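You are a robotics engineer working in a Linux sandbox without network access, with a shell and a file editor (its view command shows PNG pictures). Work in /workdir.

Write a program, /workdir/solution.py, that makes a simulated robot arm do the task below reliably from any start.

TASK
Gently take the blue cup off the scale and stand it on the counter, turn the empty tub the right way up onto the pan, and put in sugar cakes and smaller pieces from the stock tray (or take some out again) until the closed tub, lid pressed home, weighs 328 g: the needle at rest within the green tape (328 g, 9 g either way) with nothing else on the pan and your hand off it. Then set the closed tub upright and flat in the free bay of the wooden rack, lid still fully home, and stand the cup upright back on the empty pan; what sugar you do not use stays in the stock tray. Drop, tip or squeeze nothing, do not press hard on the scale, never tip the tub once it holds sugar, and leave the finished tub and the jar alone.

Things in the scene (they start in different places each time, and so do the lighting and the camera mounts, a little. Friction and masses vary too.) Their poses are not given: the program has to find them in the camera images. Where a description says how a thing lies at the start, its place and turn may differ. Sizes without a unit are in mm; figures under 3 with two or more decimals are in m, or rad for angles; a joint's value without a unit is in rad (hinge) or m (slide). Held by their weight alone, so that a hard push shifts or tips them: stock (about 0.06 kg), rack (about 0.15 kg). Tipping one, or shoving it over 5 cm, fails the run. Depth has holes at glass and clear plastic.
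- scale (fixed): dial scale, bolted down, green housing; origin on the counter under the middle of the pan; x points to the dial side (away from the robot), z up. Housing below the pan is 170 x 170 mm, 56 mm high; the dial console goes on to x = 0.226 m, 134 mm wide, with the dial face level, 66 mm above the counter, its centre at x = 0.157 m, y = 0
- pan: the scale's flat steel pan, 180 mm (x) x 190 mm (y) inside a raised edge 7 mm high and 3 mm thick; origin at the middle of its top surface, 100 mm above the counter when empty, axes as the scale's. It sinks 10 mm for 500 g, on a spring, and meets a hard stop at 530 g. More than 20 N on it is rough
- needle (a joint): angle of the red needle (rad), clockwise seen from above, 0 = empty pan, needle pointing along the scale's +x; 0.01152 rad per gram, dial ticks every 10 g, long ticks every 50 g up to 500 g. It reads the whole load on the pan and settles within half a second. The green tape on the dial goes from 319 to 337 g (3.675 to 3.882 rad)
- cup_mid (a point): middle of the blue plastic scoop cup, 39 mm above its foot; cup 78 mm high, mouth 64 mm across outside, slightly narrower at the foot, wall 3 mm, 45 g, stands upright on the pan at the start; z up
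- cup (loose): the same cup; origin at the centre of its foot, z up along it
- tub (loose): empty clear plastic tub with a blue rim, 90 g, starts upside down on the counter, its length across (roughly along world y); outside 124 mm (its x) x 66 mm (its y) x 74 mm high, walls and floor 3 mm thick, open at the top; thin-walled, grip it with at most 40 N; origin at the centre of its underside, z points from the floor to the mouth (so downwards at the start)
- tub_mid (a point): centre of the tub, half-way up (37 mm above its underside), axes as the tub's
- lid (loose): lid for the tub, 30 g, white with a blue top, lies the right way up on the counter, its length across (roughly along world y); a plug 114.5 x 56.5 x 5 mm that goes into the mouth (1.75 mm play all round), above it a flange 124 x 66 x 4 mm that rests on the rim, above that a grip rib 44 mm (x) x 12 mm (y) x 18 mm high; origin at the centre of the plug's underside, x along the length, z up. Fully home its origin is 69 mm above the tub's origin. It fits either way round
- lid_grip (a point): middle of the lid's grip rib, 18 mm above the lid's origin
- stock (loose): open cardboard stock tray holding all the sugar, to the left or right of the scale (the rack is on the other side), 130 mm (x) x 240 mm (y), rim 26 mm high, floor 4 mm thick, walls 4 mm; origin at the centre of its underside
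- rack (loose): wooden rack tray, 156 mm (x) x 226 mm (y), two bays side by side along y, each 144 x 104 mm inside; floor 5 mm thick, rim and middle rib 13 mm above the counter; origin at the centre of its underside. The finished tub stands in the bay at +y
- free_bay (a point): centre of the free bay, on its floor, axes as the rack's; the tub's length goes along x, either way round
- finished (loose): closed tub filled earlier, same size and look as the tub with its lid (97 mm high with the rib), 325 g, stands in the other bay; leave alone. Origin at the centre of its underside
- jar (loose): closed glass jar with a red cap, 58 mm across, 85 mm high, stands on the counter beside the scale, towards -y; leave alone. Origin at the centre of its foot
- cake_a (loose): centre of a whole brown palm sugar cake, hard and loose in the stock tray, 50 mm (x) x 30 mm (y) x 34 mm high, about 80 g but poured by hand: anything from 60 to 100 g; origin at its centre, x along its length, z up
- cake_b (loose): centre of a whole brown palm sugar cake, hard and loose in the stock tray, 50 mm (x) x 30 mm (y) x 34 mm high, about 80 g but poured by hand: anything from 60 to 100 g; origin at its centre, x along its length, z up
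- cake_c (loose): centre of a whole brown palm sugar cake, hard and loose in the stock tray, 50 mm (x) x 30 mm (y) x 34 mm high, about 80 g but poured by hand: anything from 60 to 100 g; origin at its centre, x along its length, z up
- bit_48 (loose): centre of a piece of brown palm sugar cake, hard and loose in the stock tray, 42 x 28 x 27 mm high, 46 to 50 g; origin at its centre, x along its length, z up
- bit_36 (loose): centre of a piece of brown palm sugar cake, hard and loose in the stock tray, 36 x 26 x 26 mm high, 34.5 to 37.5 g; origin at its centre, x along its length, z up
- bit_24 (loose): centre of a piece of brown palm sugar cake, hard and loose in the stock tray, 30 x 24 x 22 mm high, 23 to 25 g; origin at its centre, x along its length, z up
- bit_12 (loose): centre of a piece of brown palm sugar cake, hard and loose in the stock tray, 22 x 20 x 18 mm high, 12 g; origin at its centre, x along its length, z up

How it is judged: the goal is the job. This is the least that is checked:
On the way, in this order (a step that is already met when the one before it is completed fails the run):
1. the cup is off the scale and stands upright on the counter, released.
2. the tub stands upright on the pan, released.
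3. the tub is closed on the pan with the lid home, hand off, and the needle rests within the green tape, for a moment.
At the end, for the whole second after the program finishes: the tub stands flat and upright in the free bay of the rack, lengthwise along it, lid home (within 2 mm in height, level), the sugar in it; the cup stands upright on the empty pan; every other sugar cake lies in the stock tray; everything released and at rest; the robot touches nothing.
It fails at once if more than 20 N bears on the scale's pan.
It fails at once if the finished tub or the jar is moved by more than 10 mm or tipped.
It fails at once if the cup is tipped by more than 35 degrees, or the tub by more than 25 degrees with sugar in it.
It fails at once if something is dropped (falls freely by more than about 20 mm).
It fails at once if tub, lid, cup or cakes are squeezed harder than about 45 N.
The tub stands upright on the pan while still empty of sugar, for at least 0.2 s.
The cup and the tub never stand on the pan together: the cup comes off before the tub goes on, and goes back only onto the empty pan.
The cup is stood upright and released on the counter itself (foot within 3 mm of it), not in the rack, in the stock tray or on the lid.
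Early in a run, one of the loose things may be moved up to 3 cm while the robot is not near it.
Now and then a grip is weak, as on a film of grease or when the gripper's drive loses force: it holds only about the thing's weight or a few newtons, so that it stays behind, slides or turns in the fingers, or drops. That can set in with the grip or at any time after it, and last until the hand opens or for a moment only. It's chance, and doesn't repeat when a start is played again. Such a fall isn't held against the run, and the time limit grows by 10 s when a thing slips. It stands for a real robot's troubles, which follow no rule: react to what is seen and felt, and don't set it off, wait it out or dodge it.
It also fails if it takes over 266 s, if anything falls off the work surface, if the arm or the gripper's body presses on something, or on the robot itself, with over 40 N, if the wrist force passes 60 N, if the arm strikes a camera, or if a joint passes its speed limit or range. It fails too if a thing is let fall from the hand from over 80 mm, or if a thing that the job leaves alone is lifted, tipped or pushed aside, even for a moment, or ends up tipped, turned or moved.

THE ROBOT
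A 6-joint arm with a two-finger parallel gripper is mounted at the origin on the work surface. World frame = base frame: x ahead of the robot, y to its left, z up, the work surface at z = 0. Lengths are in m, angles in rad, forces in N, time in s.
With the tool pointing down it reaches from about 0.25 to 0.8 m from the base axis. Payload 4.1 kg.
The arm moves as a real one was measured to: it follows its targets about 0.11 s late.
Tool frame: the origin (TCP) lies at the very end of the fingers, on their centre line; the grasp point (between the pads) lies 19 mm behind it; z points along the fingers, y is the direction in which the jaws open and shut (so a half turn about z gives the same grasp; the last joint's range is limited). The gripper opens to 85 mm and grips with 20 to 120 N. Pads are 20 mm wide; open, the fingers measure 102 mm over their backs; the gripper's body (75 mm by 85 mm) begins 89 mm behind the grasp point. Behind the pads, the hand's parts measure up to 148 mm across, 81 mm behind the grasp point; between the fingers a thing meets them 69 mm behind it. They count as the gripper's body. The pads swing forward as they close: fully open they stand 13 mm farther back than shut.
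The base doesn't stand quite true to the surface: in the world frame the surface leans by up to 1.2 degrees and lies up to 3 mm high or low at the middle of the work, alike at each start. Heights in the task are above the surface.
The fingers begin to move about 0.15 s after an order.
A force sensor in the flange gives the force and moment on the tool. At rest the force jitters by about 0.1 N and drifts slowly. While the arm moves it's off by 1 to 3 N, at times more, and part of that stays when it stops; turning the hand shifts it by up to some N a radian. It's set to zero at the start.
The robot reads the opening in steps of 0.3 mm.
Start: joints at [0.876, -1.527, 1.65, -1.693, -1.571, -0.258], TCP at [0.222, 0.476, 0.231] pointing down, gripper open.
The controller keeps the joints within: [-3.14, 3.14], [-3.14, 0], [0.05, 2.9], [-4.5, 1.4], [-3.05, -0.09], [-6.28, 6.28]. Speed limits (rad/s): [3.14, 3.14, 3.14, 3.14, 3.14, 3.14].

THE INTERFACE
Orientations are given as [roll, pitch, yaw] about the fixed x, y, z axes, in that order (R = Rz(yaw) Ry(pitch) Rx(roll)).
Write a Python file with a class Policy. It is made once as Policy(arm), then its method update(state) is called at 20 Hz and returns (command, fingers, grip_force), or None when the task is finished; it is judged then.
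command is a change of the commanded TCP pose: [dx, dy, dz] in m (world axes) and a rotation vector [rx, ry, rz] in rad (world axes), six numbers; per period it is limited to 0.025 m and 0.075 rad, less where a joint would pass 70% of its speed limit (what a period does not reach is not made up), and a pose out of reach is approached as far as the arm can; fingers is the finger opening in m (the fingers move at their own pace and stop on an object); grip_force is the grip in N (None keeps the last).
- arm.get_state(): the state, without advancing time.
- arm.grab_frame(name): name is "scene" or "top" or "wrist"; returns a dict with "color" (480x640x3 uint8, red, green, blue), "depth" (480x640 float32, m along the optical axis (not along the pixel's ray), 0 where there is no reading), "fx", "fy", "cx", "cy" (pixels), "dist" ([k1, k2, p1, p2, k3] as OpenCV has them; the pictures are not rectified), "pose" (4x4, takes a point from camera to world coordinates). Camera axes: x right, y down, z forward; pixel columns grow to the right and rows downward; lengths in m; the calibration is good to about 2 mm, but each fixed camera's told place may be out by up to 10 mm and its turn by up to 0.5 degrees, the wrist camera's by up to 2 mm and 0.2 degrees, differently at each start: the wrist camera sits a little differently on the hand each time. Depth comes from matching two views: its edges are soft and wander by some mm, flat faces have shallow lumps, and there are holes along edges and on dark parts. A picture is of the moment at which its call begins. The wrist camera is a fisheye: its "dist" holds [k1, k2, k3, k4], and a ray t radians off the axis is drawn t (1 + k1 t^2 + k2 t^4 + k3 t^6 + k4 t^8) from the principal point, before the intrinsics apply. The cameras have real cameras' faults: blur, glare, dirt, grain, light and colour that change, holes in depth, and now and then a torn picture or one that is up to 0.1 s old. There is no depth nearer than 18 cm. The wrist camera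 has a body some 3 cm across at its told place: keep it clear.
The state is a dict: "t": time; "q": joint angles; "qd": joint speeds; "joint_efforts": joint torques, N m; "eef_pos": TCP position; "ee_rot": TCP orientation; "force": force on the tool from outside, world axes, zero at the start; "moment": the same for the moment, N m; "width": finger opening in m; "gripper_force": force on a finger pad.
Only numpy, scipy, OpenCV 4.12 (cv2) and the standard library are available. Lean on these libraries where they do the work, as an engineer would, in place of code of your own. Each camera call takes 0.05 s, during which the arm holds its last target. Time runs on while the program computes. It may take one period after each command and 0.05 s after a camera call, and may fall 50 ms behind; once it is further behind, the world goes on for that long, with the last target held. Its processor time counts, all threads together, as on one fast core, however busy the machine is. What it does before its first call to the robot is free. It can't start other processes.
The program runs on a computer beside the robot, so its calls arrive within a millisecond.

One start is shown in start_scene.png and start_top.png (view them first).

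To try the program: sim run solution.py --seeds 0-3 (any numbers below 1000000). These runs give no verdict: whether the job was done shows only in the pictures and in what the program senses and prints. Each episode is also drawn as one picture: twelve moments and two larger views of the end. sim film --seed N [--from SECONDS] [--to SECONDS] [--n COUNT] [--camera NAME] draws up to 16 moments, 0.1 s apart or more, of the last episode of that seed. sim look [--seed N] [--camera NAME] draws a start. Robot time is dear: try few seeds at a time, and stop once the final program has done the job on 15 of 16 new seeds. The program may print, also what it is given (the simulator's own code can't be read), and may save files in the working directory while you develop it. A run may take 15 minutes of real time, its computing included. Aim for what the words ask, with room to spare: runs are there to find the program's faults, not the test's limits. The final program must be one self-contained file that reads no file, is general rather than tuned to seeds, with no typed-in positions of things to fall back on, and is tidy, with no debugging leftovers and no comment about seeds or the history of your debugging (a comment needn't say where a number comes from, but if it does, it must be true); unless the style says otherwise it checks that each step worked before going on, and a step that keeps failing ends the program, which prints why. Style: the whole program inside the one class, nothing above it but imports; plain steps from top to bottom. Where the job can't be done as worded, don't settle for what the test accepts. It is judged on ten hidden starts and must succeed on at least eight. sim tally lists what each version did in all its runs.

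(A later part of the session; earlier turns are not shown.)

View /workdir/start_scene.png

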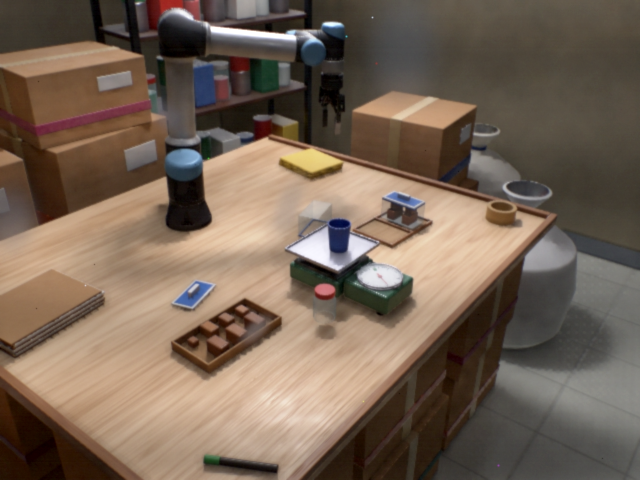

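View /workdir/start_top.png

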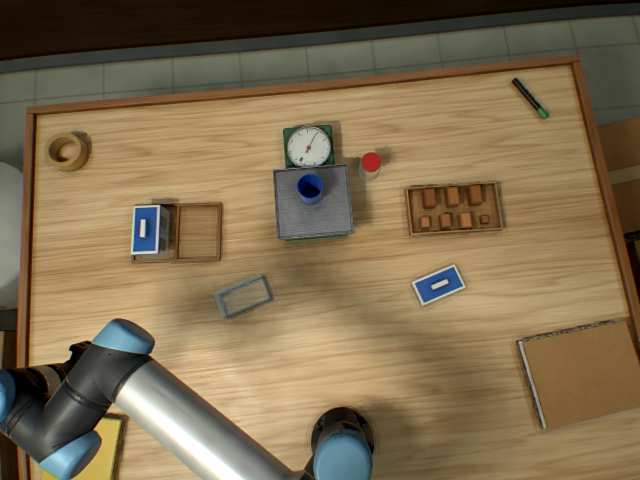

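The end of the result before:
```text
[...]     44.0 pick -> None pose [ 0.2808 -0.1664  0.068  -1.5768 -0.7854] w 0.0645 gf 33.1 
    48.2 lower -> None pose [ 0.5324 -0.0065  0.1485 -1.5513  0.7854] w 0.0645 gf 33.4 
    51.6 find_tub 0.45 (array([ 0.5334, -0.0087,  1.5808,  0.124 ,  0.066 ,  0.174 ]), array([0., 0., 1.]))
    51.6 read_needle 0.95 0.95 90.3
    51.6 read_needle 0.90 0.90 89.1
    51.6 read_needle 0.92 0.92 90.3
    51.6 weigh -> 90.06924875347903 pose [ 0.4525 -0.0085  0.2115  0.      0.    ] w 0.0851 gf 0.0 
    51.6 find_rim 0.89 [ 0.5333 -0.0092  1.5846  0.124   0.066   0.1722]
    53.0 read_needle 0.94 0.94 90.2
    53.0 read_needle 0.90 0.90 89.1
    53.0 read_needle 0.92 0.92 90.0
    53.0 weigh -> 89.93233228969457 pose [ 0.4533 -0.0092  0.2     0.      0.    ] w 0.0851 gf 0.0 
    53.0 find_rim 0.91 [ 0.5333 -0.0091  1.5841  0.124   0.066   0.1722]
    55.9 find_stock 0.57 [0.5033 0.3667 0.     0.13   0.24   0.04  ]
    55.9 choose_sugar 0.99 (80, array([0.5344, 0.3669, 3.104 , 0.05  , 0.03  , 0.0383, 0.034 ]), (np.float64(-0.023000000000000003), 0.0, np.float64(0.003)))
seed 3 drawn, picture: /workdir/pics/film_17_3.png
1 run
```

```bash
cd /workdir; cat > tr.py <<'E'
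import sys,numpy as np
T=np.loadtxt('data/seed%s/trace.txt'%sys.argv[1]);a,b=map(float,sys.argv[2:4]);k=int(sys.argv[4]) if len(sys.argv)>4 else 1
for r in T[(T[:,0]>=a)&(T[:,0]<=b)][::k]: print('%.2f cmd %.4f %.4f %.4f  F %5.1f %5.1f %5.1f w %.4f gf %4.1f op %.3f z %.4f'%(*r[:4],*r[6:12],r[14]))
E
python3 tr.py 3 20.1 24.6; echo; python3 tr.py 3 31.5 38 4; sim film --seed 3 --from 21 --to 25 --n 12 --camera wrist
```

```text
20.10 cmd 0.5650 -0.0199 0.1421  F   0.3  -2.5  -1.3 w 0.0851 gf  0.0 op 0.085 z 0.1431
20.15 cmd 0.5650 -0.0199 0.1421  F  -0.2  -2.3  -1.0 w 0.0851 gf  0.0 op 0.085 z 0.1412
20.20 cmd 0.5650 -0.0199 0.1421  F  -0.1  -2.1  -0.5 w 0.0851 gf  0.0 op 0.049 z 0.1400
20.25 cmd 0.5650 -0.0199 0.1421  F  -0.4  -2.3  -0.7 w 0.0851 gf  0.0 op 0.049 z 0.1394
20.30 cmd 0.5650 -0.0199 0.1421  F  -0.6  -1.8  -0.5 w 0.0851 gf  0.0 op 0.049 z 0.1392
20.35 cmd 0.5650 -0.0199 0.1421  F  -1.1  -1.7  -0.6 w 0.0851 gf  0.0 op 0.049 z 0.1392
20.40 cmd 0.5650 -0.0199 0.1421  F  -0.6  -1.7  -0.7 w 0.0792 gf  0.0 op 0.049 z 0.1391
20.45 cmd 0.5650 -0.0199 0.1421  F  -0.8  -1.7  -0.8 w 0.0717 gf  0.1 op 0.049 z 0.1391
20.50 cmd 0.5650 -0.0199 0.1421  F  -1.1  -1.3   1.8 w 0.0643 gf  5.4 op 0.049 z 0.1391
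20.55 cmd 0.5650 -0.0199 0.1421  F  -0.6  -1.4   0.0 w 0.0625 gf 28.8 op 0.049 z 0.1392
20.60 cmd 0.5650 -0.0199 0.1421  F  -0.6  -1.6  -0.1 w 0.0625 gf 28.8 op 0.049 z 0.1392
20.65 cmd 0.5650 -0.0199 0.1421  F  -0.7  -1.5   0.0 w 0.0625 gf 28.8 op 0.049 z 0.1392
20.70 cmd 0.5650 -0.0199 0.1421  F  -0.8  -1.9   0.2 w 0.0617 gf  8.0 op 0.049 z 0.1392
20.75 cmd 0.5650 -0.0199 0.1421  F  -0.7  -1.7  -0.1 w 0.0612 gf 17.8 op 0.049 z 0.1392
20.80 cmd 0.5650 -0.0199 0.1421  F  -0.6  -1.5  -0.0 w 0.0619 gf  3.4 op 0.049 z 0.1392
20.85 cmd 0.5650 -0.0199 0.1421  F  -0.5  -1.7  -0.4 w 0.0622 gf  1.3 op 0.049 z 0.1391
20.90 cmd 0.5650 -0.0199 0.1421  F  -0.4  -1.9  -0.7 w 0.0622 gf  1.3 op 0.049 z 0.1391
20.95 cmd 0.5650 -0.0199 0.1421  F  -0.4  -1.7  -0.4 w 0.0622 gf  1.3 op 0.049 z 0.1391
21.00 cmd 0.5650 -0.0199 0.1432  F  -0.4  -1.6  -0.3 w 0.0622 gf  1.3 op 0.049 z 0.1391
21.05 cmd 0.5650 -0.0199 0.1459  F  -0.3  -1.9  -0.8 w 0.0622 gf  1.3 op 0.049 z 0.1392
21.10 cmd 0.5650 -0.0199 0.1488  F  -0.7  -1.8  -1.1 w 0.0622 gf  1.6 op 0.049 z 0.1396
21.15 cmd 0.5650 -0.0199 0.1501  F  -0.2  -1.9  -1.1 w 0.0619 gf  1.6 op 0.049 z 0.1409
21.20 cmd 0.5650 -0.0199 0.1501  F   1.1  -1.3  -1.0 w 0.0619 gf  1.6 op 0.049 z 0.1430
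21.25 cmd 0.5650 -0.0199 0.1501  F   0.1  -2.2  -0.6 w 0.0619 gf  1.6 op 0.049 z 0.1451
21.30 cmd 0.5650 -0.0199 0.1501  F   0.4  -1.9  -0.1 w 0.0619 gf  1.6 op 0.049 z 0.1463
21.35 cmd 0.5650 -0.0199 0.1501  F   0.4  -1.8  -1.0 w 0.0619 gf  1.6 op 0.049 z 0.1468
21.40 cmd 0.5650 -0.0199 0.1501  F   0.8  -2.3  -1.0 w 0.0619 gf  1.6 op 0.049 z 0.1470
21.45 cmd 0.5650 -0.0199 0.1515  F   0.8  -2.1  -1.0 w 0.0619 gf  1.6 op 0.049 z 0.1471
21.50 cmd 0.5650 -0.0199 0.1555  F   0.8  -2.0  -1.5 w 0.0619 gf  1.6 op 0.049 z 0.1471
21.55 cmd 0.5650 -0.0199 0.1611  F   0.3  -2.0  -1.9 w 0.0619 gf  1.6 op 0.049 z 0.1477
21.60 cmd 0.5652 -0.0194 0.1671  F  -0.3  -1.5  -1.9 w 0.0619 gf  1.6 op 0.049 z 0.1496
21.65 cmd 0.5668 -0.0160 0.1720  F   0.4  -1.7  -2.3 w 0.0619 gf  1.6 op 0.049 z 0.1532
21.70 cmd 0.5700 -0.0094 0.1747  F   0.5  -2.4  -0.4 w 0.0619 gf  1.6 op 0.049 z 0.1581
21.75 cmd 0.5747 0.0001 0.1750  F  -1.6  -2.7  -0.5 w 0.0619 gf  1.7 op 0.049 z 0.1632
21.80 cmd 0.5806 0.0124 0.1750  F  -0.2  -3.7  -0.8 w 0.0591 gf 33.6 op 0.049 z 0.1676
21.85 cmd 0.5877 0.0269 0.1750  F   0.7  -3.4  -0.5 w 0.0591 gf 33.6 op 0.049 z 0.1702
21.90 cmd 0.5957 0.0434 0.1750  F  -0.3  -3.0  -1.4 w 0.0591 gf 33.6 op 0.049 z 0.1714
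21.95 cmd 0.6044 0.0612 0.1750  F  -1.1  -3.6  -0.6 w 0.0591 gf 33.6 op 0.049 z 0.1719
22.00 cmd 0.6136 0.0800 0.1750  F  -0.0  -2.6  -1.8 w 0.0591 gf 33.6 op 0.049 z 0.1720
22.05 cmd 0.6228 0.0990 0.1750  F   0.2  -2.1  -2.3 w 0.0591 gf 33.6 op 0.049 z 0.1721
22.10 cmd 0.6320 0.1177 0.1750  F  -0.6  -2.5  -0.9 w 0.0591 gf 33.6 op 0.049 z 0.1721
22.15 cmd 0.6407 0.1357 0.1750  F   0.5  -2.8  -1.8 w 0.0591 gf 33.6 op 0.049 z 0.1721
22.20 cmd 0.6487 0.1522 0.1750  F  -0.1  -1.2  -1.2 w 0.0591 gf 33.6 op 0.049 z 0.1721
22.25 cmd 0.6559 0.1669 0.1750  F  -0.0  -0.9  -1.3 w 0.0591 gf 33.6 op 0.049 z 0.1721
22.30 cmd 0.6619 0.1793 0.1750  F  -0.6  -1.1  -0.3 w 0.0591 gf 33.6 op 0.049 z 0.1720
22.35 cmd 0.6667 0.1891 0.1747  F  -0.7  -0.9  -0.9 w 0.0591 gf 33.6 op 0.049 z 0.1719
22.40 cmd 0.6700 0.1958 0.1716  F  -0.4  -0.2  -2.0 w 0.0591 gf 33.6 op 0.049 z 0.1718
22.45 cmd 0.6717 0.1994 0.1652  F   0.2  -0.8  -0.3 w 0.0591 gf 33.6 op 0.049 z 0.1716
22.50 cmd 0.6720 0.2000 0.1560  F   1.0  -0.8   0.1 w 0.0591 gf 33.6 op 0.049 z 0.1703
22.55 cmd 0.6720 0.2000 0.1445  F   1.1  -0.5   0.5 w 0.0591 gf 33.6 op 0.049 z 0.1669
22.60 cmd 0.6720 0.2000 0.1314  F   0.9  -1.2   1.3 w 0.0591 gf 33.6 op 0.049 z 0.1607
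22.65 cmd 0.6720 0.2000 0.1175  F   0.6  -1.6   1.2 w 0.0591 gf 33.6 op 0.049 z 0.1520
22.70 cmd 0.6720 0.2000 0.1037  F   0.2  -0.8   0.6 w 0.0591 gf 33.6 op 0.049 z 0.1411
22.75 cmd 0.6720 0.2000 0.0909  F   1.7  -1.4  -0.2 w 0.0591 gf 33.6 op 0.049 z 0.1286
22.80 cmd 0.6720 0.2000 0.0798  F  -0.4  -2.0  -1.0 w 0.0591 gf 33.6 op 0.049 z 0.1153
22.85 cmd 0.6720 0.2000 0.0711  F   1.3  -2.2  -1.5 w 0.0591 gf 33.6 op 0.049 z 0.1020
22.90 cmd 0.6720 0.2000 0.0654  F  -0.4  -0.9  -2.0 w 0.0591 gf 33.6 op 0.049 z 0.0895
22.95 cmd 0.6720 0.2000 0.0631  F   0.8  -1.9  -0.8 w 0.0591 gf 33.6 op 0.049 z 0.0787
23.00 cmd 0.6720 0.2000 0.0630  F   0.8  -1.8  -3.0 w 0.0591 gf 33.6 op 0.049 z 0.0701
23.05 cmd 0.6720 0.2000 0.0630  F  -3.8  -2.5  13.8 w 0.0591 gf 35.4 op 0.049 z 0.0643
23.10 cmd 0.6720 0.2000 0.0630  F -12.1   0.6  36.3 w 0.0591 gf 37.0 op 0.049 z 0.0634
23.15 cmd 0.6720 0.2000 0.0630  F -12.3   0.6  36.7 w 0.0591 gf 37.1 op 0.049 z 0.0633
23.20 cmd 0.6720 0.2000 0.0630  F -12.4   0.5  36.6 w 0.0591 gf 37.1 op 0.049 z 0.0634
23.25 cmd 0.6720 0.2000 0.0630  F -12.5   0.6  36.6 w 0.0591 gf 37.1 op 0.049 z 0.0634
23.30 cmd 0.6720 0.2000 0.0623  F -12.0   0.3  36.4 w 0.0591 gf 37.1 op 0.049 z 0.0634
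23.35 cmd 0.6720 0.2000 0.0616  F -12.6   0.3  37.3 w 0.0591 gf 37.1 op 0.049 z 0.0634
23.40 cmd 0.6733 0.2008 0.0680  F -13.6   0.5  40.5 w 0.0591 gf 37.5 op 0.049 z 0.0632
23.45 cmd 0.6733 0.2008 0.0680  F -13.0   1.6  36.6 w 0.0591 gf 37.5 op 0.049 z 0.0630
23.50 cmd 0.6733 0.2008 0.0670  F  -1.3   0.2   3.2 w 0.0591 gf 34.7 op 0.049 z 0.0637
23.55 cmd 0.6733 0.2008 0.0670  F   0.4  -1.5  -1.3 w 0.0591 gf 34.3 op 0.049 z 0.0640
23.60 cmd 0.6733 0.2008 0.0670  F   0.3  -1.7  -1.5 w 0.0591 gf 34.3 op 0.049 z 0.0641
23.65 cmd 0.6733 0.2008 0.0670  F  -0.1  -1.2   0.3 w 0.0591 gf 34.5 op 0.049 z 0.0639
23.70 cmd 0.6733 0.2008 0.0670  F  -0.5  -1.3   0.9 w 0.0591 gf 34.5 op 0.049 z 0.0639
23.75 cmd 0.6733 0.2008 0.0670  F  -0.5  -1.3   0.9 w 0.0591 gf 34.5 op 0.049 z 0.0639
23.80 cmd 0.6733 0.2008 0.0670  F  -0.5  -1.3   1.1 w 0.0591 gf 34.5 op 0.049 z 0.0639
23.85 cmd 0.6733 0.2008 0.0668  F  -0.7  -1.5   1.0 w 0.0591 gf 34.5 op 0.049 z 0.0639
23.90 cmd 0.6732 0.2008 0.0666  F  -0.3  -1.4   1.3 w 0.0591 gf 34.5 op 0.049 z 0.0639
23.95 cmd 0.6732 0.2008 0.0664  F  -1.2  -1.2   2.7 w 0.0591 gf 34.6 op 0.049 z 0.0638
24.00 cmd 0.6734 0.2008 0.0675  F  -1.5  -1.4   4.1 w 0.0591 gf 34.8 op 0.049 z 0.0638
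24.05 cmd 0.6734 0.2008 0.0675  F  -1.6  -1.5   4.8 w 0.0591 gf 34.8 op 0.049 z 0.0638
24.10 cmd 0.6734 0.2008 0.0672  F  -0.1  -1.4  -0.2 w 0.0591 gf 34.4 op 0.049 z 0.0639
24.15 cmd 0.6734 0.2008 0.0672  F   0.1  -1.1  -1.5 w 0.0591 gf 34.3 op 0.049 z 0.0640
24.20 cmd 0.6734 0.2008 0.0672  F   0.2  -1.1  -1.4 w 0.0591 gf 34.3 op 0.085 z 0.0640
24.25 cmd 0.6734 0.2008 0.0672  F  -0.3  -1.1  -0.8 w 0.0591 gf 34.4 op 0.085 z 0.0639
24.30 cmd 0.6734 0.2008 0.0672  F  -0.5  -1.0  -0.5 w 0.0591 gf 34.4 op 0.085 z 0.0639
24.35 cmd 0.6734 0.2008 0.0672  F  -0.1  -0.9  -0.6 w 0.0591 gf 34.4 op 0.085 z 0.0639
24.40 cmd 0.6734 0.2008 0.0672  F  -0.2  -1.0  -0.8 w 0.0653 gf  0.0 op 0.085 z 0.0639
24.45 cmd 0.6734 0.2008 0.0672  F   0.0  -1.3  -0.8 w 0.0727 gf  0.0 op 0.085 z 0.0639
24.50 cmd 0.6734 0.2008 0.0672  F  -0.1  -0.9  -0.7 w 0.0802 gf  0.0 op 0.085 z 0.0639
24.55 cmd 0.6734 0.2008 0.0688  F  -0.1  -1.1  -1.0 w 0.0848 gf  0.0 op 0.085 z 0.0639
24.60 cmd 0.6734 0.2008 0.0735  F   0.2  -1.2  -1.0 w 0.0851 gf  0.0 op 0.085 z 0.0639

31.50 cmd 0.3763 0.1586 0.0510  F  -0.9  -1.8   0.2 w 0.0851 gf  0.0 op 0.085 z 0.0465
31.70 cmd 0.3763 0.1586 0.0510  F  -1.3  -2.1   0.4 w 0.0851 gf  0.0 op 0.051 z 0.0450
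31.90 cmd 0.3763 0.1586 0.0510  F  -3.1   0.2   6.7 w 0.0648 gf 32.1 op 0.051 z 0.0453
32.10 cmd 0.3763 0.1586 0.0548  F  -0.7  -1.4   1.1 w 0.0645 gf 33.3 op 0.051 z 0.0452
32.30 cmd 0.3763 0.1586 0.0590  F  -1.7  -2.1  -0.6 w 0.0648 gf 26.3 op 0.051 z 0.0509
32.50 cmd 0.3763 0.1586 0.0608  F  -1.7  -2.6  -1.3 w 0.0648 gf 25.8 op 0.051 z 0.0529
32.70 cmd 0.3763 0.1586 0.0994  F  -0.2  -1.9  -2.0 w 0.0643 gf 37.5 op 0.051 z 0.0614
32.90 cmd 0.3763 0.1586 0.1633  F  -0.4  -2.6  -1.6 w 0.0643 gf 37.5 op 0.051 z 0.1078
33.10 cmd 0.3759 0.1573 0.2078  F  -1.0  -3.1   0.0 w 0.0643 gf 37.5 op 0.051 z 0.1693
33.30 cmd 0.3714 0.1402 0.2120  F  -0.6  -0.9  -0.0 w 0.0643 gf 37.6 op 0.051 z 0.2029
33.50 cmd 0.3620 0.1050 0.2120  F  -1.2  -1.5  -0.4 w 0.0643 gf 37.6 op 0.051 z 0.2058
33.70 cmd 0.3488 0.0558 0.2120  F  -0.1  -0.7  -1.4 w 0.0643 gf 37.5 op 0.051 z 0.2059
33.90 cmd 0.3334 -0.0020 0.2120  F  -1.4  -1.3  -1.3 w 0.0643 gf 37.5 op 0.051 z 0.2058
34.10 cmd 0.3174 -0.0620 0.2120  F  -0.3  -2.3  -1.6 w 0.0643 gf 37.5 op 0.051 z 0.2058
34.30 cmd 0.3025 -0.1176 0.2120  F   0.2  -3.1  -1.5 w 0.0643 gf 37.5 op 0.051 z 0.2062
34.50 cmd 0.2906 -0.1624 0.2120  F  -1.7  -2.2  -1.8 w 0.0643 gf 37.5 op 0.051 z 0.2068
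34.70 cmd 0.2828 -0.1917 0.2120  F  -1.0  -2.9  -1.8 w 0.0643 gf 37.5 op 0.051 z 0.2071
34.90 cmd 0.2800 -0.2020 0.1973  F  -0.3  -2.7  -1.2 w 0.0643 gf 37.6 op 0.051 z 0.2064
35.10 cmd 0.2800 -0.2020 0.1433  F  -1.7  -2.0  -0.1 w 0.0643 gf 37.6 op 0.051 z 0.1808
35.30 cmd 0.2800 -0.2020 0.0903  F  -1.1  -1.4  -1.6 w 0.0643 gf 37.6 op 0.051 z 0.1250
35.50 cmd 0.2800 -0.2020 0.0770  F  -2.1  -2.5  -4.4 w 0.0643 gf 37.6 op 0.051 z 0.0808
35.70 cmd 0.2800 -0.2020 0.0770  F  -0.9  -2.7  -1.5 w 0.0643 gf 37.6 op 0.051 z 0.0725
35.90 cmd 0.2800 -0.2020 0.0741  F  -0.9  -2.2  -1.9 w 0.0643 gf 37.6 op 0.051 z 0.0715
36.10 cmd 0.2800 -0.2020 0.0712  F  -1.1  -1.9  -2.2 w 0.0643 gf 37.6 op 0.051 z 0.0687
36.30 cmd 0.2800 -0.2020 0.0683  F  -1.5  -1.9  -2.0 w 0.0643 gf 37.6 op 0.051 z 0.0659
36.50 cmd 0.2800 -0.2020 0.0654  F  -1.5  -2.0  -1.8 w 0.0643 gf 37.6 op 0.051 z 0.0630
36.70 cmd 0.2800 -0.2020 0.0640  F  -1.4  -1.7  -2.3 w 0.0643 gf 37.6 op 0.051 z 0.0601
36.90 cmd 0.2800 -0.2020 0.0640  F  -1.6  -2.6  -2.4 w 0.0643 gf 37.6 op 0.051 z 0.0593
37.10 cmd 0.2800 -0.2020 0.0634  F  -1.1  -2.4  -2.2 w 0.0643 gf 37.6 op 0.051 z 0.0592
37.30 cmd 0.2800 -0.2020 0.0626  F  -1.0  -2.1  -1.6 w 0.0643 gf 37.6 op 0.051 z 0.0585
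37.50 cmd 0.2801 -0.2016 0.0631  F  -0.6  -2.0  -1.8 w 0.0643 gf 37.6 op 0.051 z 0.0585
37.70 cmd 0.2801 -0.2016 0.0631  F  -0.5  -2.4  -2.0 w 0.0643 gf 37.6 op 0.085 z 0.0584
37.90 cmd 0.2801 -0.2027 0.0643  F  -0.9  -2.1  -1.0 w 0.0851 gf  0.0 op 0.085 z 0.0584
picture: /workdir/pics/part_0_3.png
```

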